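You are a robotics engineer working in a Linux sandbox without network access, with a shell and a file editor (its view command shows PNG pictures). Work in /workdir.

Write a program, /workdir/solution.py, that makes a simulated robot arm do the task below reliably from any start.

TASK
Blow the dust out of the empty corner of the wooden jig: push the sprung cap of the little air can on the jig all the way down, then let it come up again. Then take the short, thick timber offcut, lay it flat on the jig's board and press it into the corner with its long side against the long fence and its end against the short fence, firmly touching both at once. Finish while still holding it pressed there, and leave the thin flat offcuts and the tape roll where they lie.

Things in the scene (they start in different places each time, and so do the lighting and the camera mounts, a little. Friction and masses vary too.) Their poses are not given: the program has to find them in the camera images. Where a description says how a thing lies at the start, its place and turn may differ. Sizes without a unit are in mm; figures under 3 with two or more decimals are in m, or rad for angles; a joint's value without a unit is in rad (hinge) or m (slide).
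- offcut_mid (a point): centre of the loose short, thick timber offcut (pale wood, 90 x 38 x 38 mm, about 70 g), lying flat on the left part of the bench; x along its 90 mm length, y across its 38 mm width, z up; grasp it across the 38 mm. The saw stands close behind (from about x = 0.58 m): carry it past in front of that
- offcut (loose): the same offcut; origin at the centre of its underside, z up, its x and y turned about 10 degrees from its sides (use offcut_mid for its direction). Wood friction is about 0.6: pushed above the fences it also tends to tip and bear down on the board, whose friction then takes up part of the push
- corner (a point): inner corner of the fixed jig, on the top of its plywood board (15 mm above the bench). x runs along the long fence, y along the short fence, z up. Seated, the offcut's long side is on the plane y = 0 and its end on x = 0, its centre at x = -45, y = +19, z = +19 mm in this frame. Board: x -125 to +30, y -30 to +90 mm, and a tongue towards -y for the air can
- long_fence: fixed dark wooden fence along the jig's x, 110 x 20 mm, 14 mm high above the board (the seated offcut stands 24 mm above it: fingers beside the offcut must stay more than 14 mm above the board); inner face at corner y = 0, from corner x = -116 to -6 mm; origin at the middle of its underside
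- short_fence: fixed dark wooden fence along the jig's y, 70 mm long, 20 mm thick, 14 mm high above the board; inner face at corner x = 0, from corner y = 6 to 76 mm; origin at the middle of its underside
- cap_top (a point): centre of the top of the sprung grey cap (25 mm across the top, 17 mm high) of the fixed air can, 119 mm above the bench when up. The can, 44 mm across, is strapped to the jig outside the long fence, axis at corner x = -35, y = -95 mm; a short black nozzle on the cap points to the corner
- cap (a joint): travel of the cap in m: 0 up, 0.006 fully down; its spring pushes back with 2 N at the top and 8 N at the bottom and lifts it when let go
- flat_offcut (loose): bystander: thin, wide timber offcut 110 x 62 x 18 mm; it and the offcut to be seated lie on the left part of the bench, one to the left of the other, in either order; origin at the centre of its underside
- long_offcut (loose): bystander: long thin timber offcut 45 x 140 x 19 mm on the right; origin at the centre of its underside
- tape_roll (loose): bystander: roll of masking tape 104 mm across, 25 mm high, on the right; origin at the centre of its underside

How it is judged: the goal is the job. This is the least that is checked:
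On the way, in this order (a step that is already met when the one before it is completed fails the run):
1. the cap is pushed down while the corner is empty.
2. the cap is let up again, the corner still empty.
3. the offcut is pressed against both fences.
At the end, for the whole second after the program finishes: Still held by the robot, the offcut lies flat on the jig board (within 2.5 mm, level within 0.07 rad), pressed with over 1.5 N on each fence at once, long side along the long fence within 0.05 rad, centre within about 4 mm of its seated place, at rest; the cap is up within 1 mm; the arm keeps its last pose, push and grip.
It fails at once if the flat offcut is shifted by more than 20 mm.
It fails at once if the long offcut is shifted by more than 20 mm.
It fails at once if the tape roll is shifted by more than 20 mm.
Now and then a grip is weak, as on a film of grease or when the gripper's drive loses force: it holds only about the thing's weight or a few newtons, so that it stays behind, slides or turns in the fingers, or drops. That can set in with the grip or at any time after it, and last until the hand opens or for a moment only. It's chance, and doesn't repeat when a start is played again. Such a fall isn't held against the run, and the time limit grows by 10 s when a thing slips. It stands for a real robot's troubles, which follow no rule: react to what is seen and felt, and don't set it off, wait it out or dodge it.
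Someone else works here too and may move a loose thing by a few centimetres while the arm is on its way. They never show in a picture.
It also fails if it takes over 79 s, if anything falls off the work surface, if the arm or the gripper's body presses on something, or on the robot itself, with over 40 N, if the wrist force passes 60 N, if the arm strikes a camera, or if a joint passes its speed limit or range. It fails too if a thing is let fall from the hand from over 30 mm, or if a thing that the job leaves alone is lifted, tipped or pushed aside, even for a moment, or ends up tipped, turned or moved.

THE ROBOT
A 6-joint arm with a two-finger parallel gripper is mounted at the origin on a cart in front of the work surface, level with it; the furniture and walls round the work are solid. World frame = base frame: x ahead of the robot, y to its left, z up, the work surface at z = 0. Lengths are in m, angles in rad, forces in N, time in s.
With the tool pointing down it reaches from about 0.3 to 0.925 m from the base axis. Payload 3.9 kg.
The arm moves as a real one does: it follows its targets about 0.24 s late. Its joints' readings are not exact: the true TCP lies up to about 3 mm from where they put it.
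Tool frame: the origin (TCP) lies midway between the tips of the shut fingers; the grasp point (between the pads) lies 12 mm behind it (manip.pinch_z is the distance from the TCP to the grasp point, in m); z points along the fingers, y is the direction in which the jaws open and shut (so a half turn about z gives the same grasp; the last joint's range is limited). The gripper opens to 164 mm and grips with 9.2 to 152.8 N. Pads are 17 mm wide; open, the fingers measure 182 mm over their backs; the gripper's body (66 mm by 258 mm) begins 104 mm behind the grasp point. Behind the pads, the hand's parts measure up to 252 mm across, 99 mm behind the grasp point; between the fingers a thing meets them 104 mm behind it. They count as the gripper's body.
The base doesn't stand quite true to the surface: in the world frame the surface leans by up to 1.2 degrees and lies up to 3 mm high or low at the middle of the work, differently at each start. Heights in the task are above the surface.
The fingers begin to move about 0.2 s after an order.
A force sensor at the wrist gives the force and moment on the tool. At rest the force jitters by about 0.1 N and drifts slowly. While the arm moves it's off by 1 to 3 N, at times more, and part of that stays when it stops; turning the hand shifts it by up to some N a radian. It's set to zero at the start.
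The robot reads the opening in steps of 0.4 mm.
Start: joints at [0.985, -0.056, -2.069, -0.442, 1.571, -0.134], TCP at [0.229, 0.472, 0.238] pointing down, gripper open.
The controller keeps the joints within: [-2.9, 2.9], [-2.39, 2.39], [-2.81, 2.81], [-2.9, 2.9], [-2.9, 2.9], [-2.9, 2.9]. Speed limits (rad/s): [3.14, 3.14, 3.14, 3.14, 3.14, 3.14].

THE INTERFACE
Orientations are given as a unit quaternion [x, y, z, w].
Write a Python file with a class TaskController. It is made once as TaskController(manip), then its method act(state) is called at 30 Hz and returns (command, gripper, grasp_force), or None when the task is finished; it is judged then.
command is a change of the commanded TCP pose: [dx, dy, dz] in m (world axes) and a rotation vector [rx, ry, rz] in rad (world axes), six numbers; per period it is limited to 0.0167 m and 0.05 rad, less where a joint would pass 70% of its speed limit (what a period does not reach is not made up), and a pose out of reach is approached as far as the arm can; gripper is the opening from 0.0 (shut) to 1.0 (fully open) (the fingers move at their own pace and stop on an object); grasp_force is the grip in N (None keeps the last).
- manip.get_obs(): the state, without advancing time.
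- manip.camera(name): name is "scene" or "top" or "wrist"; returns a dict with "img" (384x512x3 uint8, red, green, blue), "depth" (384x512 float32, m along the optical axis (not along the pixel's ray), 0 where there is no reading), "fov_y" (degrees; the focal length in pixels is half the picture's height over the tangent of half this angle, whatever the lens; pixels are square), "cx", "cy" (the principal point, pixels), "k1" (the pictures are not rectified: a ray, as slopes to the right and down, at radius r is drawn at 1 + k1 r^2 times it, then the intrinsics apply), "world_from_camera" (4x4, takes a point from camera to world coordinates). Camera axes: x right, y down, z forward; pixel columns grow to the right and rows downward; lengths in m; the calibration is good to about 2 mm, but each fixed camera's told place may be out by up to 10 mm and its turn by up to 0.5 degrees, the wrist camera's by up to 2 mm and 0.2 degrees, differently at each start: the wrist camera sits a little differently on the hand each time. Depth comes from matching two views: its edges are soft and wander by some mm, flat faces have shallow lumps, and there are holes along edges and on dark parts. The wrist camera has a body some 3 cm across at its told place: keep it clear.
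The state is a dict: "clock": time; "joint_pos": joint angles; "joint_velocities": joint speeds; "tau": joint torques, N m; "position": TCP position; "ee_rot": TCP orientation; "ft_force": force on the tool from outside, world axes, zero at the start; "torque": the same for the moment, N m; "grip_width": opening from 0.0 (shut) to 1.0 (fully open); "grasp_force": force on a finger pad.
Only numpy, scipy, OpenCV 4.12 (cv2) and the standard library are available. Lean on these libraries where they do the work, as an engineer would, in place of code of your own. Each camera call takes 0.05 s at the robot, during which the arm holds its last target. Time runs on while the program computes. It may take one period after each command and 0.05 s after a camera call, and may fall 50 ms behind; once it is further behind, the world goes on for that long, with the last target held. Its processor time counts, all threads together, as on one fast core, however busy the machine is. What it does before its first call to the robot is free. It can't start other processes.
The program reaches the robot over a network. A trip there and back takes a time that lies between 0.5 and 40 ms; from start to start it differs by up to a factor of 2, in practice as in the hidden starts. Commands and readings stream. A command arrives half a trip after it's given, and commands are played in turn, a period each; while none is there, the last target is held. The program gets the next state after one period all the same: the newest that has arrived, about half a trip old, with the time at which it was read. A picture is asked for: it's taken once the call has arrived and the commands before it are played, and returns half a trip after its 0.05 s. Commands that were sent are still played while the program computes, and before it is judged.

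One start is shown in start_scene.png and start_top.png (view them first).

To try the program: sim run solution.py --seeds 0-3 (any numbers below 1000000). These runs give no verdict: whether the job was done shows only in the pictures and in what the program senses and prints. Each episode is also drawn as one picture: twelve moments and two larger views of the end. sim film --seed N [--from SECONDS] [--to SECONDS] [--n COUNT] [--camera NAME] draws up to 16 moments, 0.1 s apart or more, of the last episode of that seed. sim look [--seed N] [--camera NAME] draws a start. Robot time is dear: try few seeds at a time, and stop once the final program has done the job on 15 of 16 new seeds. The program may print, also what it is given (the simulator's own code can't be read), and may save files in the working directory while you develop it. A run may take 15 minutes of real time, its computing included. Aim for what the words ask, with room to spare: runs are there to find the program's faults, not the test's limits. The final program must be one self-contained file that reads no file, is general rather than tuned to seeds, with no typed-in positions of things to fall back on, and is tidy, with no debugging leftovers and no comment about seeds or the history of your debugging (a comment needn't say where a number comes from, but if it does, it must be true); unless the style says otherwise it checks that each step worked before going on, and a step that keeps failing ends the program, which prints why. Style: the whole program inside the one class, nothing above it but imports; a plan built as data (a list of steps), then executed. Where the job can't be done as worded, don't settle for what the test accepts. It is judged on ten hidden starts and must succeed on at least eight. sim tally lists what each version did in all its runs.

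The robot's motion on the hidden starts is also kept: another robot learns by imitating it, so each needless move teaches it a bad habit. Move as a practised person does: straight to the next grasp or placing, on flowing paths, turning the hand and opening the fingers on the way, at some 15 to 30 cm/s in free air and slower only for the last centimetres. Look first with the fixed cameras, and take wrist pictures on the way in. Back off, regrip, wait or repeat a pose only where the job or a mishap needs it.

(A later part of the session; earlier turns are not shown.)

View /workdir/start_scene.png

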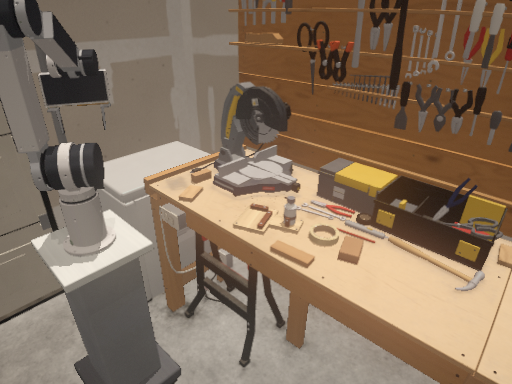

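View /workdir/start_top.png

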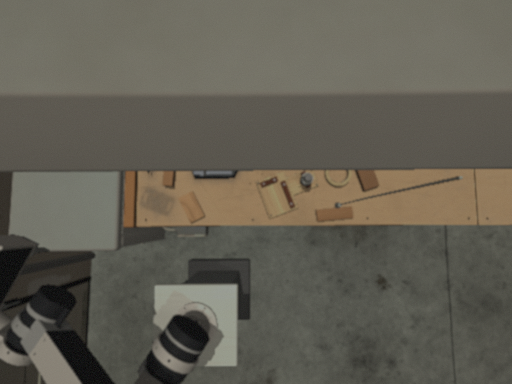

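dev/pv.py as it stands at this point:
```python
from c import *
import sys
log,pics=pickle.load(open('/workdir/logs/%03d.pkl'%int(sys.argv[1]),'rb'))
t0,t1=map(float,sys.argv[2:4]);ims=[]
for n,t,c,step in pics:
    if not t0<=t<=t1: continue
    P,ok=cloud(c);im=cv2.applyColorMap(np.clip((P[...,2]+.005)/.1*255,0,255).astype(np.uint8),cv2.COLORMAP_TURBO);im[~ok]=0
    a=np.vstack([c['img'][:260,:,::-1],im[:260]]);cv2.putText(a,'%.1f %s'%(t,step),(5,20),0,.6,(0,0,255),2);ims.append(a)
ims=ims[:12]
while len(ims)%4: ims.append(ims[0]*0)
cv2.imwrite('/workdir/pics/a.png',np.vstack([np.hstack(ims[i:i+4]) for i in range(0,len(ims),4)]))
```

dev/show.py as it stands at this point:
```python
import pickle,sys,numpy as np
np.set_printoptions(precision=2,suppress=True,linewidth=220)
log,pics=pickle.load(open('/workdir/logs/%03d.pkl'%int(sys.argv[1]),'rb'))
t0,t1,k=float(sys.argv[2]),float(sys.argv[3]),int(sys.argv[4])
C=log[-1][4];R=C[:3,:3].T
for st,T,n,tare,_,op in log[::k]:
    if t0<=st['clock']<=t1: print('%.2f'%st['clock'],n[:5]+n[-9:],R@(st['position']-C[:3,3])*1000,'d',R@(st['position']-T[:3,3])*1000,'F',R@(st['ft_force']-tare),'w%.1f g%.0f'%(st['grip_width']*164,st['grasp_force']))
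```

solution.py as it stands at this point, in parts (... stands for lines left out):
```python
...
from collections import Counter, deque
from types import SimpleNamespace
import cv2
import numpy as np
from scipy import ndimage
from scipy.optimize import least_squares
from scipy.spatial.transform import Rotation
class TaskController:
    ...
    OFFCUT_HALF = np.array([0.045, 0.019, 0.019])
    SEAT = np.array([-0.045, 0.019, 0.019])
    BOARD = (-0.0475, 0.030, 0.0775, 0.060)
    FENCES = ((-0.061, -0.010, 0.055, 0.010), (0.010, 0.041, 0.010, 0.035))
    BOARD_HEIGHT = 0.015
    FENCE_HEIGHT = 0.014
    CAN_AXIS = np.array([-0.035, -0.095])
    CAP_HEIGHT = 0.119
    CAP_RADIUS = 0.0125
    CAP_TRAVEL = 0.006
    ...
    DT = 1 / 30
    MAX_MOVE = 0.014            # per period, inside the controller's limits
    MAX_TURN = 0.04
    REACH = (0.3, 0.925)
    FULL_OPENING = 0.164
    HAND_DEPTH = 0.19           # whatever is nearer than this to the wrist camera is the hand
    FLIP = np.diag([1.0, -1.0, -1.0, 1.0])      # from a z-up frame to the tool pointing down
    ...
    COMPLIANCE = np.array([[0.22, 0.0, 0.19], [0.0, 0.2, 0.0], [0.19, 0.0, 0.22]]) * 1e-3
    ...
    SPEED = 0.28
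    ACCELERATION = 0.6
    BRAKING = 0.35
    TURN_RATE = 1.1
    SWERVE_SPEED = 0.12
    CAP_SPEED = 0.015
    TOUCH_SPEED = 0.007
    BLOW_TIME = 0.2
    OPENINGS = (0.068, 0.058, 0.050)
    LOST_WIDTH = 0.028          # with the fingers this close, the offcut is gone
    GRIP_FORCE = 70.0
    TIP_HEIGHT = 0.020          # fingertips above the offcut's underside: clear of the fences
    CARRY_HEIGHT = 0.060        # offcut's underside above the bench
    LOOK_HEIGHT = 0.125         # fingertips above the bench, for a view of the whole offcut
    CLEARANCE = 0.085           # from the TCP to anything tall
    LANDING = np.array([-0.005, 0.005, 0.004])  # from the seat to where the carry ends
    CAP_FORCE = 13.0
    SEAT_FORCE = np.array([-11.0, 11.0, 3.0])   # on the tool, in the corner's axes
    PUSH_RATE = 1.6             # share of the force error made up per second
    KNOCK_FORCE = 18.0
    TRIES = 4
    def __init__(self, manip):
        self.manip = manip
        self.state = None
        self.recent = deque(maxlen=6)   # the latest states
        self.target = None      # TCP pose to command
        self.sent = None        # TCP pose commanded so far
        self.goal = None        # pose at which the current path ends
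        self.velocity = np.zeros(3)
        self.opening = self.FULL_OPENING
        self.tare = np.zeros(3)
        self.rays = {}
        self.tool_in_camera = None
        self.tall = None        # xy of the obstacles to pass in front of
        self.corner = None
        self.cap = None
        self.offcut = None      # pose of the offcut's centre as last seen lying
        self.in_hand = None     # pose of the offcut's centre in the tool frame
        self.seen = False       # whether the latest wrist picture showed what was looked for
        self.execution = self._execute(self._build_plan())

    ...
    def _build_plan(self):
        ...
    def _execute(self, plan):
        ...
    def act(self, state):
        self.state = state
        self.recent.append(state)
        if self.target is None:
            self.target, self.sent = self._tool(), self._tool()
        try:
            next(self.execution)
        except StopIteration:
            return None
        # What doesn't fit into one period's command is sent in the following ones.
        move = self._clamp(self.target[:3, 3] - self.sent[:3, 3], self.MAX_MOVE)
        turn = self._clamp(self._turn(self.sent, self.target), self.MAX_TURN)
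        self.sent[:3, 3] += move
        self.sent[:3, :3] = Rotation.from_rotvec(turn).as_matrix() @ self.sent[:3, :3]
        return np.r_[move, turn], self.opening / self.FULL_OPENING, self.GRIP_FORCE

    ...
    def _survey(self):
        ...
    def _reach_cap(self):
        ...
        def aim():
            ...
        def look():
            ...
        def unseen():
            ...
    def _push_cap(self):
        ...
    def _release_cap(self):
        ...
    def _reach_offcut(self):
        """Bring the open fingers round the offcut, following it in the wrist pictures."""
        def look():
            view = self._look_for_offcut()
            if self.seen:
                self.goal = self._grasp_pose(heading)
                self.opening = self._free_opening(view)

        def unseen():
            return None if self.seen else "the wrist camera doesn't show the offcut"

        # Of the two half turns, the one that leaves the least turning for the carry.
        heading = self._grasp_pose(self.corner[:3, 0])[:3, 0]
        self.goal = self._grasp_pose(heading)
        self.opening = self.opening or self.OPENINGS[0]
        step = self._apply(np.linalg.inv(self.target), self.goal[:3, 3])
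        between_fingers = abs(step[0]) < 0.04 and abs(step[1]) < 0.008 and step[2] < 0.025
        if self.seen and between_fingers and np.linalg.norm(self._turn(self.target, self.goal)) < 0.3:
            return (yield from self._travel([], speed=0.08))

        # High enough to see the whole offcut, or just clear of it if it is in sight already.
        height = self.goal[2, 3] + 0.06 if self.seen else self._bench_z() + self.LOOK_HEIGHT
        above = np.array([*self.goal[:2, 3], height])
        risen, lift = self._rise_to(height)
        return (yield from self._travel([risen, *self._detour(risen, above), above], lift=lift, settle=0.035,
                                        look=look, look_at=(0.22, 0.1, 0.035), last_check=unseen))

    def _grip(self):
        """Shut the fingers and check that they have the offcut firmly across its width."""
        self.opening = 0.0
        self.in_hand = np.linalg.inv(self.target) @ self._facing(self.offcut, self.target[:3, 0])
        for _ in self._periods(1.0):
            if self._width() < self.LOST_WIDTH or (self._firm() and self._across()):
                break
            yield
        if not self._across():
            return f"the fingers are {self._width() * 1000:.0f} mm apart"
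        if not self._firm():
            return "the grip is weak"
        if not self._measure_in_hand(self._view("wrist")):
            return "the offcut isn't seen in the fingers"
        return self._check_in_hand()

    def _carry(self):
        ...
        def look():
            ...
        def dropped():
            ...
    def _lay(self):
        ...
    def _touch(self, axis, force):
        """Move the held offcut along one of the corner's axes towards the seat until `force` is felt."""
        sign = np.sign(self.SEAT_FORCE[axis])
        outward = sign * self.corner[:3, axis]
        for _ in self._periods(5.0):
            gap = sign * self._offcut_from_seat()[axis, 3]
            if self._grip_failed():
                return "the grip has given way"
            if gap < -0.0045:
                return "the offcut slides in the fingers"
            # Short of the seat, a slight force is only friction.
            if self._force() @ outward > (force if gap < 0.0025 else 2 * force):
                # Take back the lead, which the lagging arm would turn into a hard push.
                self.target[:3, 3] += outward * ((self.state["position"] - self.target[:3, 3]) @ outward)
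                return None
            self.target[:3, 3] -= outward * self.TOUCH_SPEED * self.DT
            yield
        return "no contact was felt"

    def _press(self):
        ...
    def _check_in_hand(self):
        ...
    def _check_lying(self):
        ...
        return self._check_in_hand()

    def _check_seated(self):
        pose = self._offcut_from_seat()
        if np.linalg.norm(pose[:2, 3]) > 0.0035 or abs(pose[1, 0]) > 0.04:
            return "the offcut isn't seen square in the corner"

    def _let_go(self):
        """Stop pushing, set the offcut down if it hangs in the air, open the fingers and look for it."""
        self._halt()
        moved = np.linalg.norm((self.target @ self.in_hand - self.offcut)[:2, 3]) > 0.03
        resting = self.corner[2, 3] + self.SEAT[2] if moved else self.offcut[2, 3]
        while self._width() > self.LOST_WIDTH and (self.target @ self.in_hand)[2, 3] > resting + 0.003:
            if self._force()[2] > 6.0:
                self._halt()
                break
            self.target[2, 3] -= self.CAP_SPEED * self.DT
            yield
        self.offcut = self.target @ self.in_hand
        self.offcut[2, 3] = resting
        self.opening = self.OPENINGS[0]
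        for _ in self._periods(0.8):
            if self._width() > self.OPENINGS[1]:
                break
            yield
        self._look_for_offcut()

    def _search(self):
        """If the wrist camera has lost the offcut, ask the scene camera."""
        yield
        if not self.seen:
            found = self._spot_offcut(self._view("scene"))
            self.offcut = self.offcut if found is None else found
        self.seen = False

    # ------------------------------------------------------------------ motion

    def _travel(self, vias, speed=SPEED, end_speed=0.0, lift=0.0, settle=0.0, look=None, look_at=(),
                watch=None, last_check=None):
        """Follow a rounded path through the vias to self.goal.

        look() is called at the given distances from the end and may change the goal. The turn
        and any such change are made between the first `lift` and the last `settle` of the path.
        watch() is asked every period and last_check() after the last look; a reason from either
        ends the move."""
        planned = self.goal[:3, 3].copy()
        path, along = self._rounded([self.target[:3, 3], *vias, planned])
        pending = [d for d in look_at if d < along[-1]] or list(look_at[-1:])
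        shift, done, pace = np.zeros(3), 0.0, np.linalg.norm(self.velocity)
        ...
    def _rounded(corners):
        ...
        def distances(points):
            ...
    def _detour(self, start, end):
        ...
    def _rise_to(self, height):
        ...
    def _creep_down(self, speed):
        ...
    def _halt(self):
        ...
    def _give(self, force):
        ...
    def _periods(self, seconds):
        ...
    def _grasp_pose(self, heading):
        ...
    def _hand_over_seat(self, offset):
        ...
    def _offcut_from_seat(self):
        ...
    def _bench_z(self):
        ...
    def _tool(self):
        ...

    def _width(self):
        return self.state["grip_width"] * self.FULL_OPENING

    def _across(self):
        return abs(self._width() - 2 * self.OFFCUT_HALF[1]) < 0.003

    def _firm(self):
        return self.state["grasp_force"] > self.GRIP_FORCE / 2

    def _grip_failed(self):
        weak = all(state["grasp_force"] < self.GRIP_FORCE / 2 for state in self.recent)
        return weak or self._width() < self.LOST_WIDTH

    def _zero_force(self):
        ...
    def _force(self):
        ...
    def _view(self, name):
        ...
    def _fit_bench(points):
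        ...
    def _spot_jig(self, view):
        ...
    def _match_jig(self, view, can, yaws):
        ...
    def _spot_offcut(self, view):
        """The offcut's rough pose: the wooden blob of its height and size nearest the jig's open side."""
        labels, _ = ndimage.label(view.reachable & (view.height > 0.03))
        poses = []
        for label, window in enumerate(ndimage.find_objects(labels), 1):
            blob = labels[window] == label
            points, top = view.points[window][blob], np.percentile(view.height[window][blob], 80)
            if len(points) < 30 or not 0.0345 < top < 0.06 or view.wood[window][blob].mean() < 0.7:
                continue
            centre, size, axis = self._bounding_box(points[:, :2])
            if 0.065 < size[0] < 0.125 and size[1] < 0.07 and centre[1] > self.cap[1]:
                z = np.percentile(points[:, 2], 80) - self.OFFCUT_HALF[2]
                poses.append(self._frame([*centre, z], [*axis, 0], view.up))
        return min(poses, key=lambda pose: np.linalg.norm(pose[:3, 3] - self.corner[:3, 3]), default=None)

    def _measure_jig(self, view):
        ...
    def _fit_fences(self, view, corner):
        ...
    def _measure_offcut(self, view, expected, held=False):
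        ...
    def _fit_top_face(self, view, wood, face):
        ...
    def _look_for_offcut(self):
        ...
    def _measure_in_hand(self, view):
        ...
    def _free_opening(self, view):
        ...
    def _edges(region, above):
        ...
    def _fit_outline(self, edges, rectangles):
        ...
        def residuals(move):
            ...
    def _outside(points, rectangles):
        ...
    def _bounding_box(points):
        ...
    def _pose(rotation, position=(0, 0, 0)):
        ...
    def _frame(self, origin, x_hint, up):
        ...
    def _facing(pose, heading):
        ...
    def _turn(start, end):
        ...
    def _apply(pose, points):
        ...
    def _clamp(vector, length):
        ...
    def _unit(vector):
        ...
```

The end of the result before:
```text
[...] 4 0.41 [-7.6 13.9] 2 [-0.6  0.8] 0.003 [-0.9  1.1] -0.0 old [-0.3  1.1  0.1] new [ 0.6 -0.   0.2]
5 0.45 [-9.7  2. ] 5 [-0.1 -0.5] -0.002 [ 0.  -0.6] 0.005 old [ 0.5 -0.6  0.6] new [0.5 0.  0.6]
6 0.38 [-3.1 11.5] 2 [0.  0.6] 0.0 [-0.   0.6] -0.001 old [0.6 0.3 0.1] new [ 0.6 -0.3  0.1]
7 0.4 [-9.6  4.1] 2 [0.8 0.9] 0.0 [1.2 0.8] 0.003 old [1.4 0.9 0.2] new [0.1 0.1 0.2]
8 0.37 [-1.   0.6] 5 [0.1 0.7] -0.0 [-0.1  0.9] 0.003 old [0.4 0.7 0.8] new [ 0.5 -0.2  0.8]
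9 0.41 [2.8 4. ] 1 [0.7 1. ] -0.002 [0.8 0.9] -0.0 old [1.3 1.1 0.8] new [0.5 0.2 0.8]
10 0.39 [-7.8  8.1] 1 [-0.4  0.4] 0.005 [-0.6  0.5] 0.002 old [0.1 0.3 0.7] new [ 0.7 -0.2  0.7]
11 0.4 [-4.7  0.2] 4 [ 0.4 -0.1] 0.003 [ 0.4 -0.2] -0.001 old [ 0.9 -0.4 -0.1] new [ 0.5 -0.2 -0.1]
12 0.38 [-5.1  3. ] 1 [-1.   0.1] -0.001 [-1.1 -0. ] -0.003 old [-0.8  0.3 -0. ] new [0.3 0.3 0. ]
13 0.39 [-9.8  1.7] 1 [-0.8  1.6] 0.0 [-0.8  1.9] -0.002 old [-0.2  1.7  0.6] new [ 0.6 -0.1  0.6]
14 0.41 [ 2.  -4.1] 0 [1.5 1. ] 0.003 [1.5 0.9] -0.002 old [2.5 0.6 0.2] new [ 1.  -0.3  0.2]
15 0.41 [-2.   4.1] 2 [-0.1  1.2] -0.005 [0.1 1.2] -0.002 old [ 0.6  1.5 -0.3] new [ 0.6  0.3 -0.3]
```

```bash
cd /workdir; sed -i 's/if gap < -0.0045/if gap < -0.004/; s/np.linalg.norm(pose\[:2, 3\]) > 0.0035/np.linalg.norm(pose[:2, 3]) > 0.003/' solution.py
cat > dev/inject.txt <<'E'

_Logged = TaskController
class TaskController(_Logged):
    n=None; far=None
    def act(s, st):
        r=super().act(st)
        if r is None: return r
        if s.stepname.startswith('carry') and s.n is None:
            if s.far is None:
                s.far=CHOICES[int(abs(s.corner[1,3])*1e6)%len(CHOICES)]
            d=np.linalg.norm((s.target-s.goal)[:3,3])
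            if d<s.far: s.n=0; print('inject at',s.far,st['clock'])
        if s.n is not None and s.n<7:
            s.n+=1; return r[0],0.047/0.164,r[2]
        return r
E
cat > dev/runi.sh <<'E'
cd /workdir; (cat solution.py dev/wrap.txt; echo "CHOICES=$2"; cat dev/inject.txt) > dev/injected.py; sim run dev/injected.py --seeds $1 | grep -v drawn
E
bash dev/runi.sh 1-2 "[0.3]"; bash dev/runi.sh 3-4 "[0.17]";  bash dev/runi.sh 14 "[0.07]"
```

```text
seed 1: ran (22.86 s)
  peaks (forces smoothed over 0.04 s; joint_speed as a share of its limit): {'wrist_N': 23.52, 'joint_speed': 0.42}
  printed:
    inject at 0.3 11.0
    11.6 s: 'carry it to the jig' failed: the offcut slipped out of the fingers
    21.5 s: the offcut is seated and held.
    surveysur@0.0 reachcap@0.1 pushcap@4.3 letup@6.2 reachoff@6.7 gripoff@9.5 [1 [-0.5 -0.3  2.6] p0.000] carryjig@10.0 reachoff@12.3 gripoff@13.8 [1 [-0.2 -0.   2.5] p0.002] carryjig@14.2 [1 [-0.4  0.   2.6] p0.001] [1 [-0.2 -0.5  2.6] p0.003] layboa@16.3 [1 [-0.2 -0.4  2.5] p0.002] slidefen@17.3 slidefen@18.3 presscor@19.5 [1 [-0.2 -0.2  2.6] p0.003]
    seat [ 0.5 -0.3  0.1] yaw 0.000 tilt [ 0.006 -0.006] F [-10.7  10.1   2.7]
    log 17
seed 2: ran (23.41 s)
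  peaks (forces smoothed over 0.04 s; joint_speed as a share of its limit): {'wrist_N': 25.45, 'joint_speed': 0.43}; upsets: ['offcut was moved 19 mm at 8.1 s']
  printed:
    inject at 0.3 10.8167
    11.4 s: 'carry it to the jig' failed: the offcut slipped out of the fingers
    12.8 s: 'reach the offcut' failed: the wrist camera doesn't show the offcut
    13.4 s: 'reach the offcut' failed: the wrist camera doesn't show the offcut
    22.1 s: the offcut is seated and held.
    surveysur@0.0 reachcap@0.1 pushcap@4.3 letup@5.9 reachoff@6.4 gripoff@9.3 [1 [-0.6  1.7  2.1] p0.003] carryjig@9.8 reachoff@12.1 reachoff@12.8 reachoff@13.5 gripoff@15.1 [1 [-1.   2.1  2.4] p0.000] carryjig@15.6 [1 [-0.8  1.7  2.4] p0.000] [1 [-0.9  1.4  2.4] p0.000] layboa@17.5 [1 [-1.   1.9  2.4] p0.004] slidefen@18.5 slidefen@19.4 presscor@20.3 [1 [-1.   2.   2.4] p-0.002]
    seat [ 0.1 -0.   0. ] yaw 0.012 tilt [ 0.003 -0.003] F [-10.2   9.6   2.6]
    log 18
2 run
seed 3: ran (22.22 s)
  peaks (forces smoothed over 0.04 s; joint_speed as a share of its limit): {'wrist_N': 22.22, 'joint_speed': 0.48}; upsets: ['offcut was moved 25 mm at 1.5 s']
  printed:
    inject at 0.17 11.35
    12.1 s: 'carry it to the jig' failed: the offcut slipped out of the fingers
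    20.9 s: the offcut is seated and held.
    surveysur@0.0 reachcap@0.1 pushcap@4.2 letup@6.2 reachoff@6.7 gripoff@9.4 [1 [-0.5  1.   2.4] p0.001] carryjig@9.9 [1 [-0.6  1.4  4.5] p0.001] reachoff@12.7 gripoff@14.1 [1 [-0.4  1.1  3.1] p-0.001] carryjig@14.4 [1 [-0.4  1.3  3.1] p-0.001] [1 [-0.4  1.2  3.1] p0.001] layboa@15.9 [1 [-0.6  1.2  3.1] p0.003] slidefen@16.9 slidefen@18.1 presscor@19.2 [1 [-0.5  1.2  3.2] p0.001]
    seat [ 0.5 -0.3  0.2] yaw 0.000 tilt [ 0.007 -0.007] F [-10.3  10.3   2.7]
    log 19
seed 4: ran (23.37 s)
  peaks (forces smoothed over 0.04 s; joint_speed as a share of its limit): {'wrist_N': 22.62, 'joint_speed': 0.44}
  printed:
    inject at 0.17 11.2083
    11.9 s: 'carry it to the jig' failed: the offcut slipped out of the fingers
    13.2 s: 'reach the offcut' failed: the wrist camera doesn't show the offcut
    22.0 s: the offcut is seated and held.
    surveysur@0.0 reachcap@0.2 pushcap@4.3 letup@6.0 reachoff@6.6 gripoff@9.3 [1 [-0.4  1.1  2.6] p-0.002] carryjig@9.8 [1 [-0.4  0.9  4.8] p0.001] reachoff@12.5 reachoff@13.3 gripoff@14.9 [1 [-0.5  1.   2.5] p0.002] carryjig@15.4 [1 [-0.7  0.8  2.5] p0.001] [1 [-0.4  1.2  2.5] p0.002] layboa@16.9 [1 [-0.6  1.1  2.5] p0.005] slidefen@17.9 slidefen@19.0 presscor@20.2 [1 [-0.7  0.9  2.5] p0.006]
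    seat [0.4 0.1 0.9] yaw -0.003 tilt [ 0.006 -0.005] F [-10.9  10.1   3. ]
    log 20
2 run
seed 14: ran (19.98 s)
  peaks (forces smoothed over 0.04 s; joint_speed as a share of its limit): {'wrist_N': 22.06, 'joint_speed': 0.28}
  printed:
    inject at 0.07 10.5333
    11.2 s: 'carry it to the jig' failed: the offcut slipped out of the fingers
    18.6 s: the offcut is seated and held.
    surveysur@0.0 reachcap@0.2 pushcap@4.3 letup@6.1 reachoff@6.6 gripoff@8.8 [1 [0.1 1.5 2.4] p0.002] carryjig@9.3 [1 [-0.1  1.6  2.4] p0.000] [1 [-0.2  2.3 39.2] p0.003] reachoff@11.8 gripoff@12.7 [1 [-0.1  1.4  2. ] p0.001] carryjig@13.1 [1 [-0.2  1.6  1.9] p0.002] layboa@14.0 [1 [-0.3  1.6  1.9] p-0.000] slidefen@15.0 slidefen@16.1 presscor@17.2 [1 [-0.3  1.5  2. ] p0.002]
    seat [ 0.7 -0.2 -0. ] yaw -0.003 tilt [ 0.005 -0.007] F [-9.7 10.4  2.9]
    log 21
1 run
```

```bash
cd /workdir/dev; python3 pv.py 18 11 15.7; cp ../pics/a.png ../pics/b.png; python3 pv.py 20 11.3 15; python3 show.py 21 10.7 13.3 3; python3 show.py 18 11.2 15.2 5
```

View /workdir/pics/b.png

View /workdir/pics/a.png

```text
10.73 carryo the jig [-44.25  93.45  66.06] d [ 5.08 55.84  8.52] F [ 0.48 -0.78 -1.2 ] w37.4 g70
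10.83 carryo the jig [-45.84  71.2   65.01] d [ 3.74 39.14 12.32] F [ 1.05 -1.07  1.91] w44.2 g0
10.99 carryo the jig [-48.35  46.37  56.58] d [ 1.23 14.7  -6.64] F [ 0.94 -1.18 -0.47] w46.2 g0
11.09 carryo the jig [-49.02  38.78  55.53] d [  0.57   7.45 -18.2 ] F [ 0.22 -1.86 -0.24] w35.4 g0
11.19 carryo the jig [-49.27  35.17  59.81] d [ 0.33  5.23 -3.39] F [-0.14 -0.96 -0.57] w21.1 g0
11.29 carryo the jig [-48.86  32.42  66.09] d [0.74 2.48 2.9 ] F [ 0.02 -1.28  3.12] w6.4 g0
11.39 carryo the jig [-49.17  31.26  65.97] d [0.43 1.32 2.77] F [-0.52 -0.28  0.95] w2.4 g0
11.49 carryo the jig [-49.51  30.89  64.62] d [0.09 0.96 1.42] F [-0.49 -0.36  0.5 ] w13.9 g0
11.59 carryo the jig [-49.49  30.5   64.  ] d [0.11 0.56 0.81] F [-0.02 -0.28  0.63] w28.2 g0
11.69 carryo the jig [-49.5   30.23  63.69] d [0.1  0.29 0.5 ] F [-0.11 -0.48  0.6 ] w43.4 g0
11.79 reachhe offcut [-49.47  30.15  63.51] d [ 0.26 -0.   -0.3 ] F [-0.24 -0.54  0.52] w58.1 g0
11.96 reachhe offcut [-49.45  30.13  63.44] d [ 1.63 -2.13 -5.82] F [-0.25 -0.19  0.43] w67.6 g0
12.06 reachhe offcut [-49.54  30.17  64.02] d [  6.66 -10.3   -9.13] F [-0.23 -0.44 -0.66] w68.0 g0
12.16 reachhe offcut [-50.36  31.39  67.89] d [  8.82 -14.01  10.43] F [ 0.19 -0.86  0.8 ] w68.0 g0
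12.32 reachhe offcut [-55.43  39.4   65.49] d [ 3.45 -5.89 22.99] F [-0.31  0.16  1.  ] w68.0 g0
12.43 reachhe offcut [-57.4   42.51  58.47] d [ 1.52 -2.93 27.35] F [0.26 0.31 0.52] w68.0 g0
12.53 reachhe offcut [-58.08  43.79  49.27] d [ 0.84 -1.72 25.79] F [ 0.22 -1.12  0.71] w68.0 g0
12.62 reachhe offcut [-58.47  44.55  39.21] d [ 0.46 -1.   19.41] F [-0.81  0.01  1.4 ] w68.0 g0
12.72 grip he offcut [-58.7   45.03  30.58] d [ 0.23 -0.52 10.78] F [0.72 0.45 0.1 ] w68.0 g0
12.82 grip he offcut [-58.88  45.37  24.87] d [ 0.05 -0.18  5.07] F [0.3  0.16 0.38] w68.0 g0
12.93 grip he offcut [-58.92  45.36  22.2 ] d [ 0.01 -0.19  2.4 ] F [-0.45  0.35 -0.08] w64.1 g0
13.03 grip he offcut [-58.83  45.35  21.1 ] d [ 0.09 -0.2   1.3 ] F [-0.52  0.34  0.53] w50.5 g0
13.12 carryo the jig [-58.81  45.37  20.6 ] d [ 0.12 -0.17  0.13] F [-0.52 -0.55  1.57] w37.4 g70
13.29 carryo the jig [-58.68  45.16  20.6 ] d [ 0.22 -0.3  -5.86] F [-1.2   1.22  5.39] w37.4 g70
11.25 carryo the jig [-129.22  263.93   62.56] d [ 5.51 73.54 -0.3 ] F [-1.89 -0.25  0.13] w46.9 g0
11.42 carryo the jig [-133.19  218.82   63.13] d [-10.83  73.34  -0.23] F [0.15 0.5  1.17] w29.8 g0
11.58 carryo the jig [-128.54  177.11   63.96] d [3.15 8.09 0.1 ] F [ 2.41 -5.74 -0.85] w5.2 g0
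11.75 carryo the jig [-129.9   168.88   64.31] d [ 1.79 -0.13  0.44] F [ 0.72 -0.09  0.81] w9.2 g0
11.92 carryo the jig [-130.89  168.87   64.29] d [ 0.81 -0.14  0.43] F [0.09 0.13 0.55] w33.0 g0
12.08 reachhe offcut [-131.36  169.11   64.13] d [ 0.34  0.09 -0.4 ] F [0.36 0.01 0.27] w58.1 g0
12.32 reachhe offcut [-131.84  169.28   64.26] d [ -0.11   0.15 -13.6 ] F [ 0.61 -0.24 -0.01] w68.0 g0
12.55 reachhe offcut [-132.18  169.46   74.  ] d [  0.52   1.49 -10.66] F [ 0.38 -0.68 -0.98] w68.0 g0
12.72 reachhe offcut [-131.6   168.62   83.34] d [ 1.16  1.09 30.64] F [-1.59  0.3   1.64] w68.0 g0
13.02 reachhe offcut [-132.18  167.81   64.21] d [ -1.94   0.72 -22.48] F [-0.3   0.08 -2.72] w68.0 g0
13.18 reachhe offcut [-130.98  167.41   77.16] d [ 1.64 -0.4  -6.85] F [ 0.72 -0.68 -0.87] w68.0 g0
13.35 reachhe offcut [-130.59  167.33   85.52] d [ 2.16 -0.2  32.91] F [0.49 0.53 2.34] w68.0 g0
13.65 reachhe offcut [-132.1   167.74   64.11] d [ -2.25   0.08 -21.72] F [ 0.09 -0.3  -2.41] w68.0 g0
13.88 reachhe offcut [-130.35  167.62   82.43] d [ -0.07 -11.05 -22.52] F [-0.18  0.28  0.93] w68.0 g0
14.05 reachhe offcut [-130.28  172.99   95.41] d [  1.51 -45.35 -12.15] F [ 0.38 -1.81  0.84] w68.0 g0
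14.22 reachhe offcut [-129.5   197.47  105.26] d [  4.06 -67.5   -1.79] F [-0.64 -1.64  0.4 ] w68.0 g0
14.45 reachhe offcut [-131.14  253.65  107.61] d [  5.87 -42.91  10.51] F [0.02 2.03 0.45] w68.0 g0
14.62 reachhe offcut [-133.43  280.77  103.27] d [ 6.3  -7.98 40.89] F [-0.5   2.48  2.98] w68.0 g0
14.85 reachhe offcut [-137.27  288.52   71.48] d [ 2.2   0.37 32.16] F [-0.39  0.54 -1.15] w68.0 g0
15.02 reachhe offcut [-137.83  288.24   52.32] d [ 1.63  0.22 25.77] F [-0.71 -0.81  0.48] w68.0 g0
15.18 grip he offcut [-138.25  288.02   36.16] d [ 1.21  0.02 11.64] F [-0.49  0.94 -0.34] w68.0 g0
```

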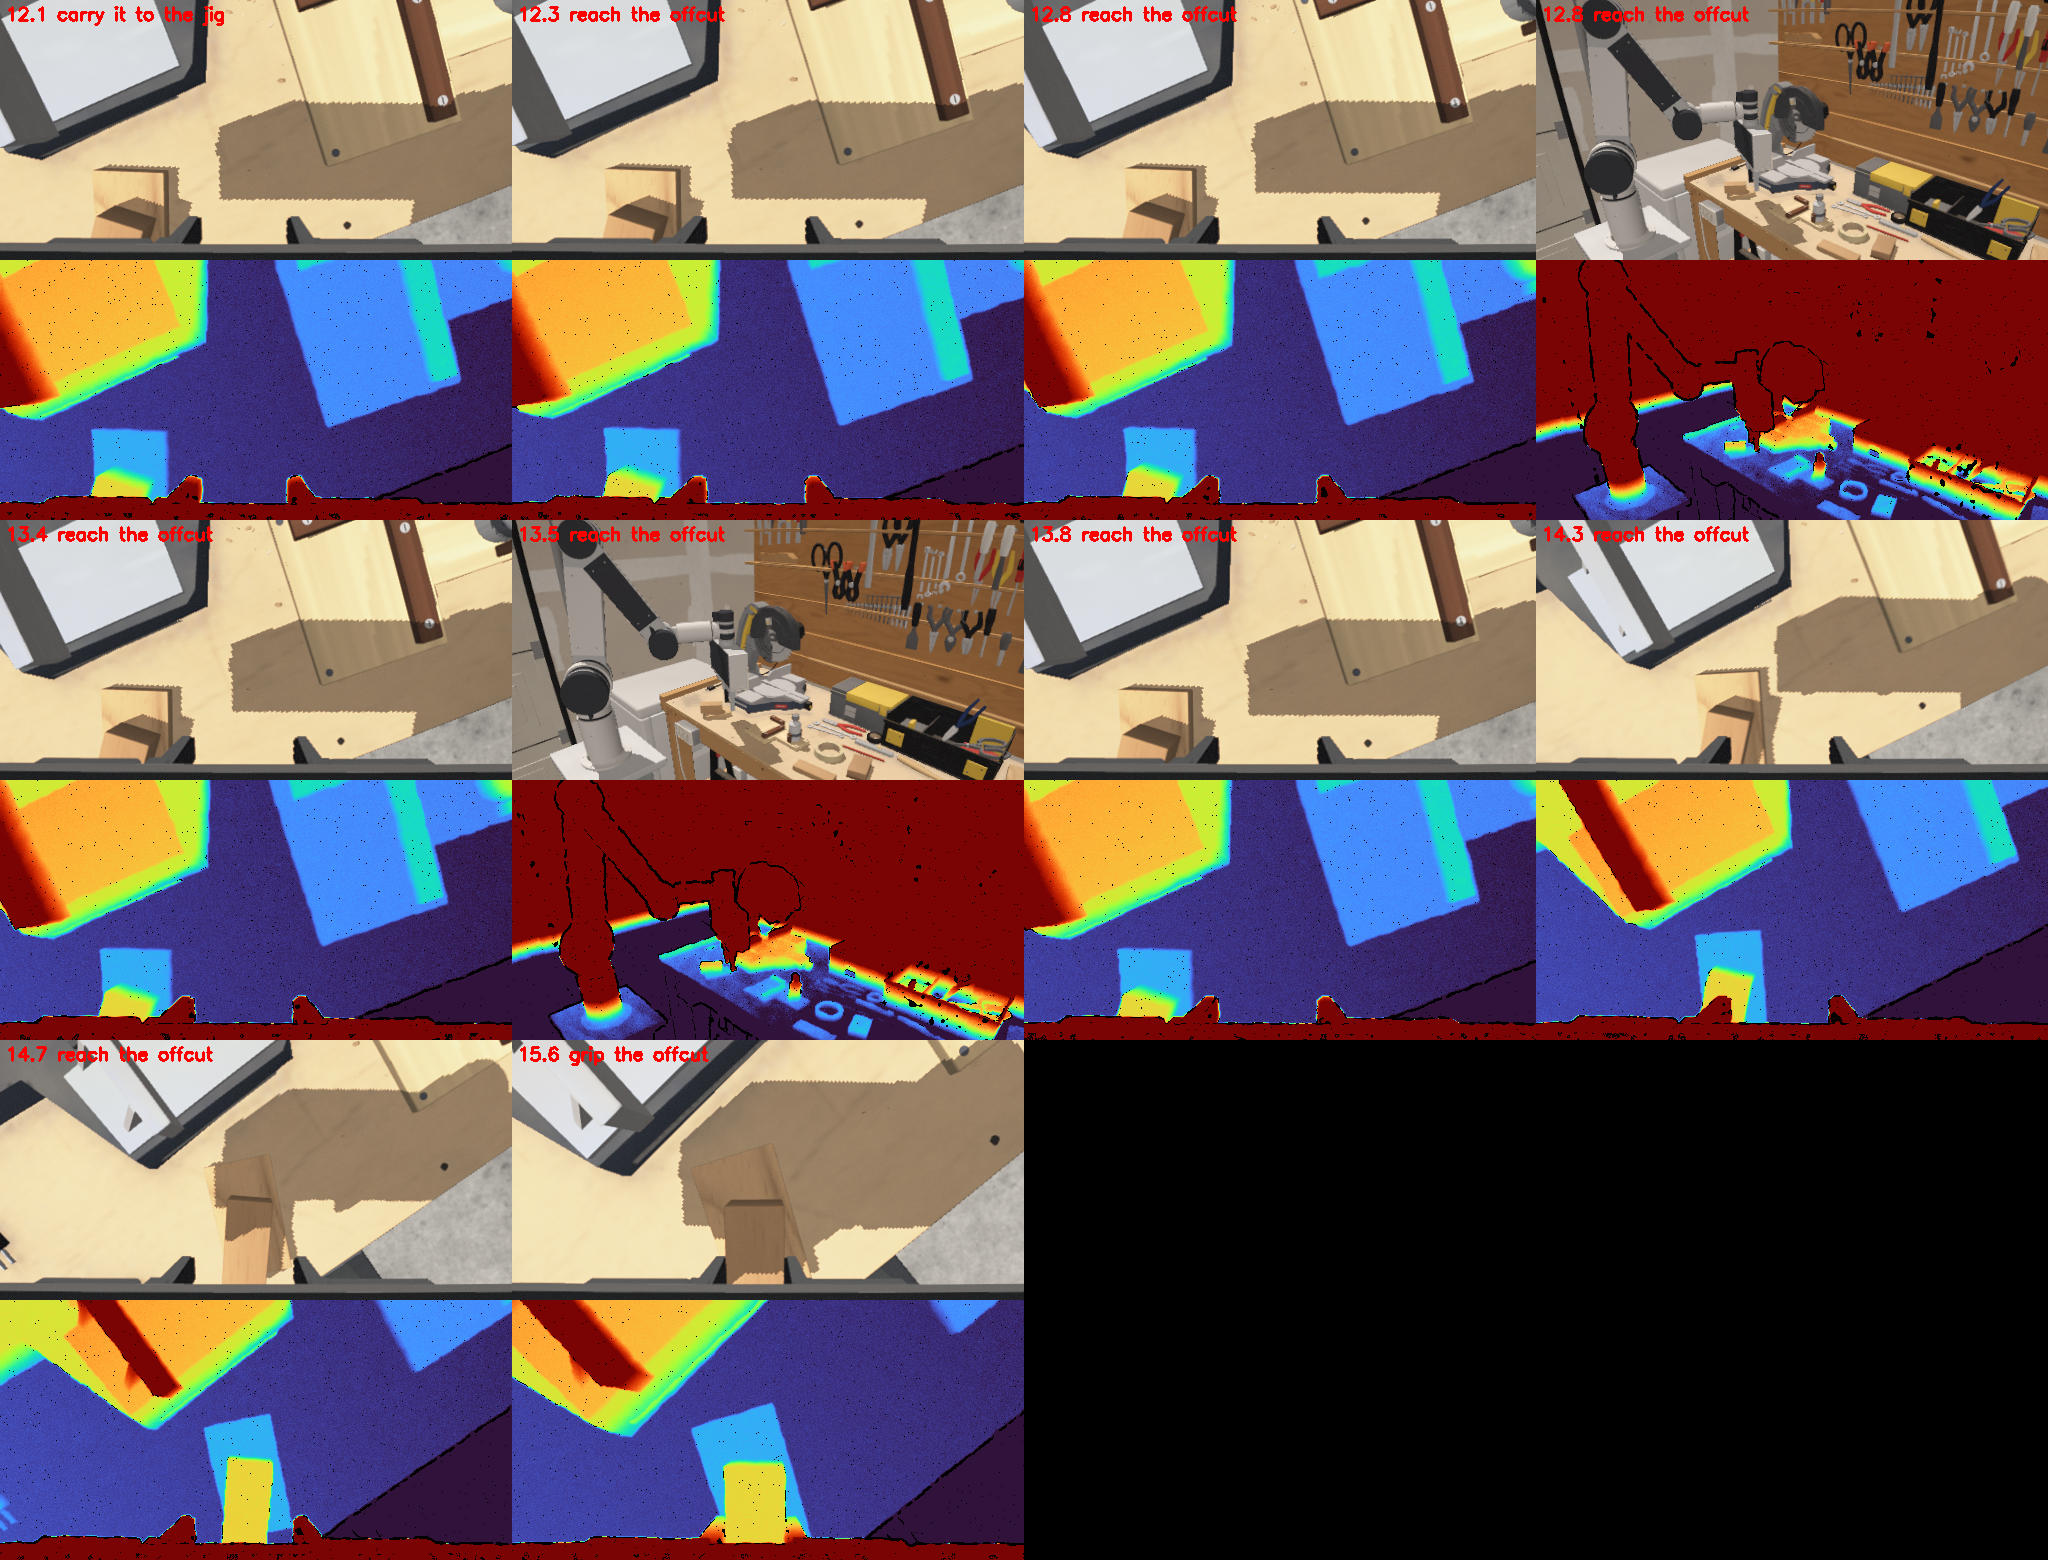

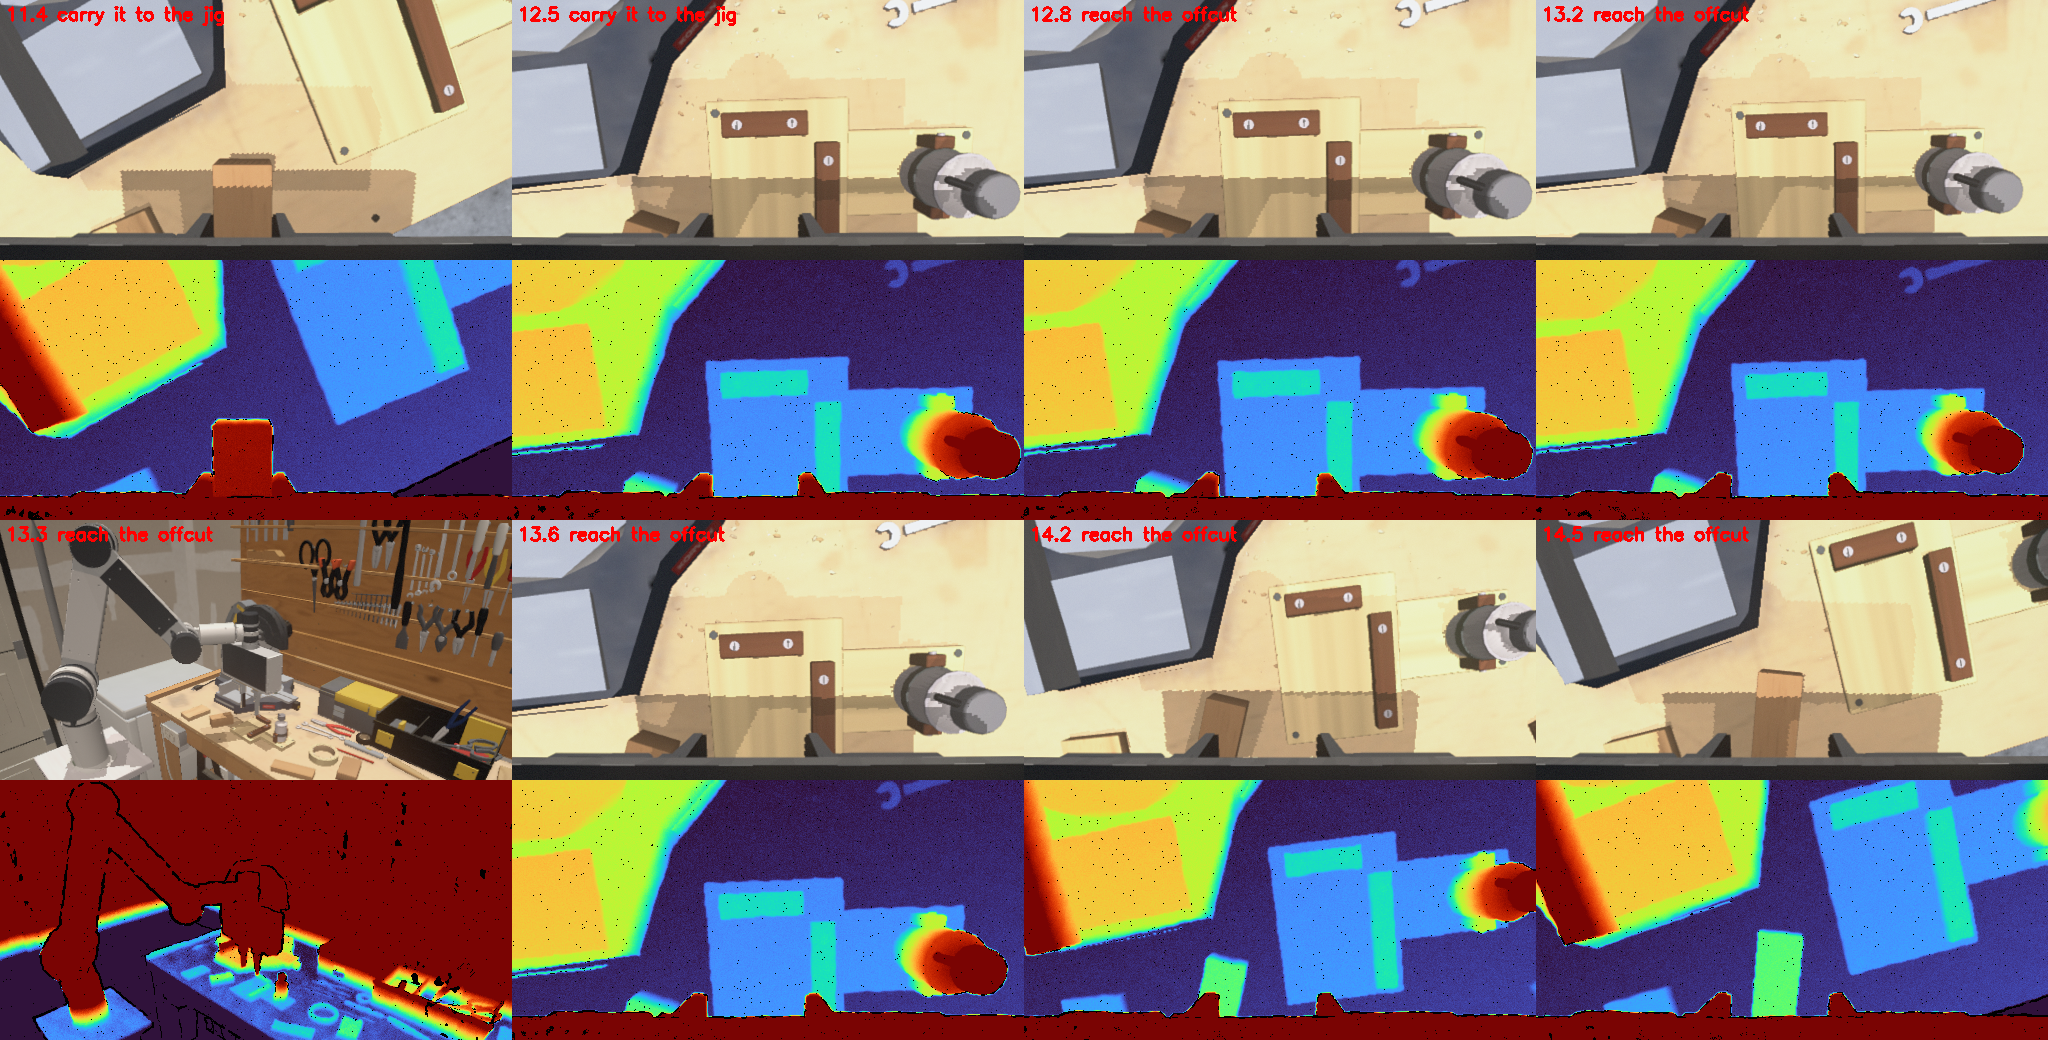

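```bash
cd /workdir; python3 - <<'E'
s=open('solution.py').read()
def rep(a,b):
    global s
    assert s.count(a)==1,a
    s=s.replace(a,b)
a=s.index("    def _let_go(self):");b=s.index("    # ------------------------------------------------------------------ motion")
s=s[:a]+'''    def _let_go(self):
        """Stop pushing, set the offcut down if it hangs in the air, open the fingers and find it."""
        self._halt()
        carried = np.linalg.norm((self.target @ self.in_hand - self.offcut)[:2, 3]) > 0.03
        resting = self.corner[2, 3] + self.SEAT[2] if carried else self.offcut[2, 3]
        while self._width() > self.LOST_WIDTH and (self.target @ self.in_hand)[2, 3] > resting + 0.003:
            if self._force()[2] > 6.0:
                self._halt()
                break
            self.target[2, 3] -= self.CAP_SPEED * self.DT
            yield
        self.offcut = self.last_held @ self.in_hand
        self.offcut[2, 3] = resting
        self.opening = self.OPENINGS[0]
        for _ in self._periods(0.8):
            if self._width() > self.OPENINGS[1]:
                break
            yield
        self._look_for_offcut()
        if not self.seen:
            yield from self._search()

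    def _search(self):
        """Find a lost offcut with the scene camera, or else with the wrist camera from higher up."""
        yield
        found = self._spot_offcut(self._view("scene"))
        self.seen = False
        if found is not None:
            self.offcut = found
            return
        self.goal = self.target.copy()
        self.goal[:3, 3] = [*self.offcut[:2, 3], self._bench_z() + self.SEARCH_HEIGHT]
        risen, lift = self._rise_to(self._bench_z() + self.LOOK_HEIGHT)
        yield from self._travel([risen], lift=lift)
        self._look_for_offcut()

'''+s[b:]
rep('''        self.recent.append(state)
''','''        self.recent.append(state)
        if self._firm():
            self.last_held = self._tool()
''')
rep('''        self.in_hand = np.linalg.inv(self.target) @ self._facing(self.offcut, self.target[:3, 0])
''','''        self.last_held = self.target.copy()
        self.in_hand = np.linalg.inv(self.target) @ self._facing(self.offcut, self.target[:3, 0])
''')
rep('''    def _firm(self):
        return self.state["grasp_force"] > self.GRIP_FORCE / 2
''','''    def _firm(self):
        return self.state["grasp_force"] > self.GRIP_FORCE / 2 and self._width() > self.LOST_WIDTH
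''')
rep('''        self.seen = False       #''','''        self.last_held = None   # tool pose when the grip was last firm
        self.seen = False       #''')
rep("    CLEARANCE =","    SEARCH_HEIGHT = 0.25\n    CLEARANCE =")
rep("not 0.0345 < top < 0.06 or","not 0.0345 < top < 0.075 or")
rep("size[1] < 0.07 and","size[1] < 0.085 and")
rep('''height = self.goal[2, 3] + 0.06 if self.seen''','''height = self.goal[2, 3] + 0.045 if self.seen''')
open('solution.py','w').write(s)
E
cat > dev/t3.py <<'E'
import sys,pickle,time,numpy as np,os
sys.path.insert(0,'/workdir')
from solution import *
np.set_printoptions(precision=0,suppress=True,linewidth=220)
class M:
    def camera(s,n): return s.c
m=M()
for n in range(len(os.listdir('/workdir/logs'))):
    log,pics=pickle.load(open('/workdir/logs/%03d.pkl'%n,'rb'))
    c=TaskController(m);C=c.corner=log[-1][4];c.cap=c._apply(c.corner,[*c.CAN_AXIS,.104])
    for p in pics:
        if p[0]!='scene': continue
        m.c=p[2];view=c._view('scene');o=c._spot_offcut(view);out=[]
        labels,_=ndimage.label(view.reachable&(view.height>.03))
        for l,w in enumerate(ndimage.find_objects(labels),1):
            b=labels[w]==l
            if b.sum()<30: continue
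            ce,sz,ax=c._bounding_box(view.points[w][b][:,:2]);top=np.percentile(view.height[w][b],80)
            if top<.08 and ce[1]>c.cap[1] and sz[0]<.2: out.append((int(b.sum()),ce*1000,np.array(sz)*1000,round(float(top*1000),1),round(float(view.wood[w][b].mean()),2)))
        print(n,'%.1f'%p[1],None if o is None else o[:3,3]*1000,out)
E
python3 dev/t3.py; bash dev/runi.sh 2 "[0.3]"; bash dev/runi.sh 4-7 "[0.115,0.13]"
```

```text
0 0.0 [447.  65.  34.] [(97, array([447.,  65.]), array([93., 46.]), 36.8, 1.0)]
1 0.0 [418. 147.  22.] [(93, array([418., 147.]), array([96., 43.]), 37.5, 1.0)]
2 0.0 [502. 124.  14.] [(71, array([502., 124.]), array([84., 42.]), 37.4, 1.0)]
3 0.0 [534. 144.  19.] [(95, array([534., 144.]), array([87., 49.]), 38.7, 1.0)]
4 0.0 [562. 154.  28.] [(92, array([562., 154.]), array([95., 49.]), 38.2, 1.0)]
5 0.0 [436.  47.  18.] [(103, array([436.,  47.]), array([94., 45.]), 37.5, 1.0)]
6 0.0 [456. -31.  32.] [(115, array([456., -31.]), array([86., 43.]), 39.6, 1.0)]
7 0.0 [494. 143.  24.] [(79, array([494., 143.]), array([98., 44.]), 36.4, 1.0)]
8 0.0 [454. -43.  19.] [(137, array([454., -43.]), array([93., 51.]), 39.5, 1.0)]
9 0.0 [490. 131.  34.] [(87, array([490., 131.]), array([90., 45.]), 37.7, 1.0)]
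10 0.0 [475.  70.  27.] [(90, array([475.,  70.]), array([95., 39.]), 38.9, 1.0)]
11 0.0 [589. 135.  14.] [(89, array([589., 135.]), array([95., 52.]), 38.3, 1.0)]
12 0.0 [536. 151.  23.] [(93, array([536., 151.]), array([112.,  46.]), 39.1, 1.0), (34, array([ 472., -365.]), array([62., 15.]), 31.2, 1.0)]
13 0.0 [425.   4.   6.] [(110, array([425.,   4.]), array([96., 49.]), 35.7, 1.0)]
14 0.0 [467. -56.  19.] [(118, array([467., -56.]), array([90., 45.]), 38.1, 1.0)]
15 0.0 [438.  46.  20.] [(93, array([438.,  46.]), array([88., 42.]), 37.3, 1.0)]
16 0.0 [446. -32.  23.] [(103, array([446., -32.]), array([99., 42.]), 36.2, 1.0)]
17 0.0 [534. 144.  19.] [(95, array([534., 144.]), array([87., 49.]), 38.7, 1.0)]
18 0.0 [562. 154.  28.] [(92, array([562., 154.]), array([95., 49.]), 38.2, 1.0)]
18 12.8 [455.   1.  41.] [(208, array([455.,   1.]), array([94., 79.]), 56.5, 1.0)]
18 13.5 [456.  -3.  42.] [(228, array([456.,  -3.]), array([97., 69.]), 57.9, 1.0)]
19 0.0 [502. 124.  14.] [(71, array([502., 124.]), array([84., 42.]), 37.4, 1.0)]
20 0.0 [418. 147.  22.] [(93, array([418., 147.]), array([96., 43.]), 37.5, 1.0)]
20 13.3 [ 472. -138.   23.] [(118, array([ 472., -138.]), array([91., 43.]), 37.8, 1.0)]
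21 0.0 [446. -32.  23.] [(103, array([446., -32.]), array([99., 42.]), 36.2, 1.0)]
seed 2: ran (22.14 s)
  peaks (forces smoothed over 0.04 s; joint_speed as a share of its limit): {'wrist_N': 25.45, 'joint_speed': 0.43}; upsets: ['offcut was moved 19 mm at 8.1 s']
  printed:
    inject at 0.3 10.8167
    11.4 s: 'carry it to the jig' failed: the offcut slipped out of the fingers
    20.8 s: the offcut is seated and held.
    surveysur@0.0 reachcap@0.1 pushcap@4.3 letup@5.9 reachoff@6.4 gripoff@9.3 [1 [-0.6  1.7  2.1] p0.003] carryjig@9.8 reachoff@12.2 gripoff@13.9 [1 [-1.2  1.8  2.3] p0.002] carryjig@14.3 [1 [-0.9  1.8  2.4] p0.000] [1 [-1.   1.6  2.4] p0.002] layboa@16.3 [1 [-1.2  1.8  2.4] p0.003] slidefen@17.2 slidefen@18.1 presscor@19.1 [1 [-1.   1.6  2.3] p0.001]
    seat [-0.   0.6  0.1] yaw -0.003 tilt [ 0.004 -0.004] F [-10.4   9.8   2.3]
    log 22
1 run
seed 4: ran (22.91 s)
  peaks (forces smoothed over 0.04 s; joint_speed as a share of its limit): {'wrist_N': 22.62, 'joint_speed': 0.44}
  printed:
    inject at 0.115 11.4083
    12.1 s: 'carry it to the jig' failed: the offcut slipped out of the fingers
    21.5 s: the offcut is seated and held.
    surveysur@0.0 reachcap@0.2 pushcap@4.3 letup@6.0 reachoff@6.6 gripoff@9.3 [1 [-0.4  1.1  2.6] p-0.002] carryjig@9.8 [1 [-0.4  1.1  2.5] p0.002] [0 [-0.4  1.1  2.5] p0.002] reachoff@12.8 gripoff@14.6 [1 [-0.3  1.1  2.7] p0.002] carryjig@15.0 [1 [-0.4  1.   2.7] p0.002] [1 [-0.3  1.2  2.8] p0.000] layboa@16.3 [1 [-0.3  0.8  2.7] p0.004] slidefen@17.2 slidefen@18.4 presscor@19.5 [1 [-0.4  1.7  2.8] p-0.001]
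    seat [ 0.5 -0.5  0.6] yaw 0.016 tilt [ 0.004 -0.006] F [-11.2   9.9   3. ]
    log 25
seed 5: ran (20.4 s)
  peaks (forces smoothed over 0.04 s; joint_speed as a share of its limit): {'wrist_N': 28.96, 'joint_speed': 0.47}
  printed:
    inject at 0.115 9.6333
    10.3 s: 'carry it to the jig' failed: the offcut slipped out of the fingers
    19.0 s: the offcut is seated and held.
    surveysur@0.0 reachcap@0.1 pushcap@3.8 letup@5.4 reachoff@5.9 gripoff@8.2 [1 [-0.8  1.6  2.2] p0.001] carryjig@8.7 [1 [-0.8  1.8  2.1] p0.001] reachoff@11.0 gripoff@12.2 [1 [-0.   1.6  1.8] p0.004] carryjig@12.7 [1 [-0.1  1.6  1.9] p0.001] [1 [0.  1.6 1.9] p0.001] layboa@14.2 [1 [-0.1  1.5  1.9] p0.003] slidefen@15.1 slidefen@16.2 presscor@17.3 [1 [-0.   2.   1.9] p0.001]
    seat [ 0.7 -0.4  0.4] yaw 0.013 tilt [ 0.004 -0.007] F [-9.9  9.9  2.3]
    log 23
seed 6: ran (20.42 s)
  peaks (forces smoothed over 0.04 s; joint_speed as a share of its limit): {'wrist_N': 23.78, 'joint_speed': 0.4}
  printed:
    inject at 0.13 9.8083
    10.5 s: 'carry it to the jig' failed: the offcut slipped out of the fingers
    19.1 s: the offcut is seated and held.
    surveysur@0.0 reachcap@0.2 pushcap@4.2 letup@6.0 reachoff@6.5 gripoff@8.5 [1 [-0.7  1.6  2.7] p0.003] carryjig@9.0 [1 [-0.6  1.7  2.6] p0.002] [1 [-17.2 -39.8  58.7] p0.003] reachoff@11.2 gripoff@12.4 [1 [-0.2  1.5  2.9] p0.002] carryjig@12.7 [1 [-0.3  1.7  3. ] p0.002] [1 [-0.2  1.3  2.9] p0.003] layboa@14.0 [1 [0.  1.6 3. ] p0.005] slidefen@15.0 slidefen@16.0 presscor@17.0 [1 [-0.2  1.8  3. ] p0.010]
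    seat [0.3 0.1 0.1] yaw -0.010 tilt [ 0.013 -0.001] F [-10.3   9.7   2.2]
    log 24
seed 7: ran (24.38 s)
  peaks (forces smoothed over 0.04 s; joint_speed as a share of its limit): {'wrist_N': 26.34, 'joint_speed': 0.25}
  printed:
    inject at 0.13 10.3583
    11.1 s: 'carry it to the jig' failed: the offcut slipped out of the fingers
    13.9 s: 'grip the offcut' failed: the fingers are 45 mm apart
    15.5 s: 'grip the offcut' failed: the fingers are 46 mm apart
    23.0 s: the offcut is seated and held.
    surveysur@0.0 reachcap@0.1 pushcap@3.9 letup@5.8 reachoff@6.3 gripoff@8.7 [1 [-0.8  0.6  2.5] p0.003] carryjig@9.2 [1 [-0.5  0.4  2.5] p0.002] [1 [  3.1 -44.   52.2] p-0.007] reachoff@11.8 gripoff@12.9 reachoff@14.3 gripoff@14.5 reachoff@15.8 gripoff@16.0 [1 [1.  0.8 8.8] p-0.001] carryjig@16.5 [1 [1.1 1.  8.8] p-0.000] [1 [1.  1.3 8.8] p-0.001] layboa@17.8 [1 [0.7 0.8 8.7] p0.001] slidefen@18.8 slidefen@19.9 presscor@21.1 [1 [0.5 0.9 8.8] p0.010]
    seat [ 0.5 -0.4  0.2] yaw 0.012 tilt [ 0.014 -0.007] F [-10.2   9.9   2.3]
    log 26
4 run
```

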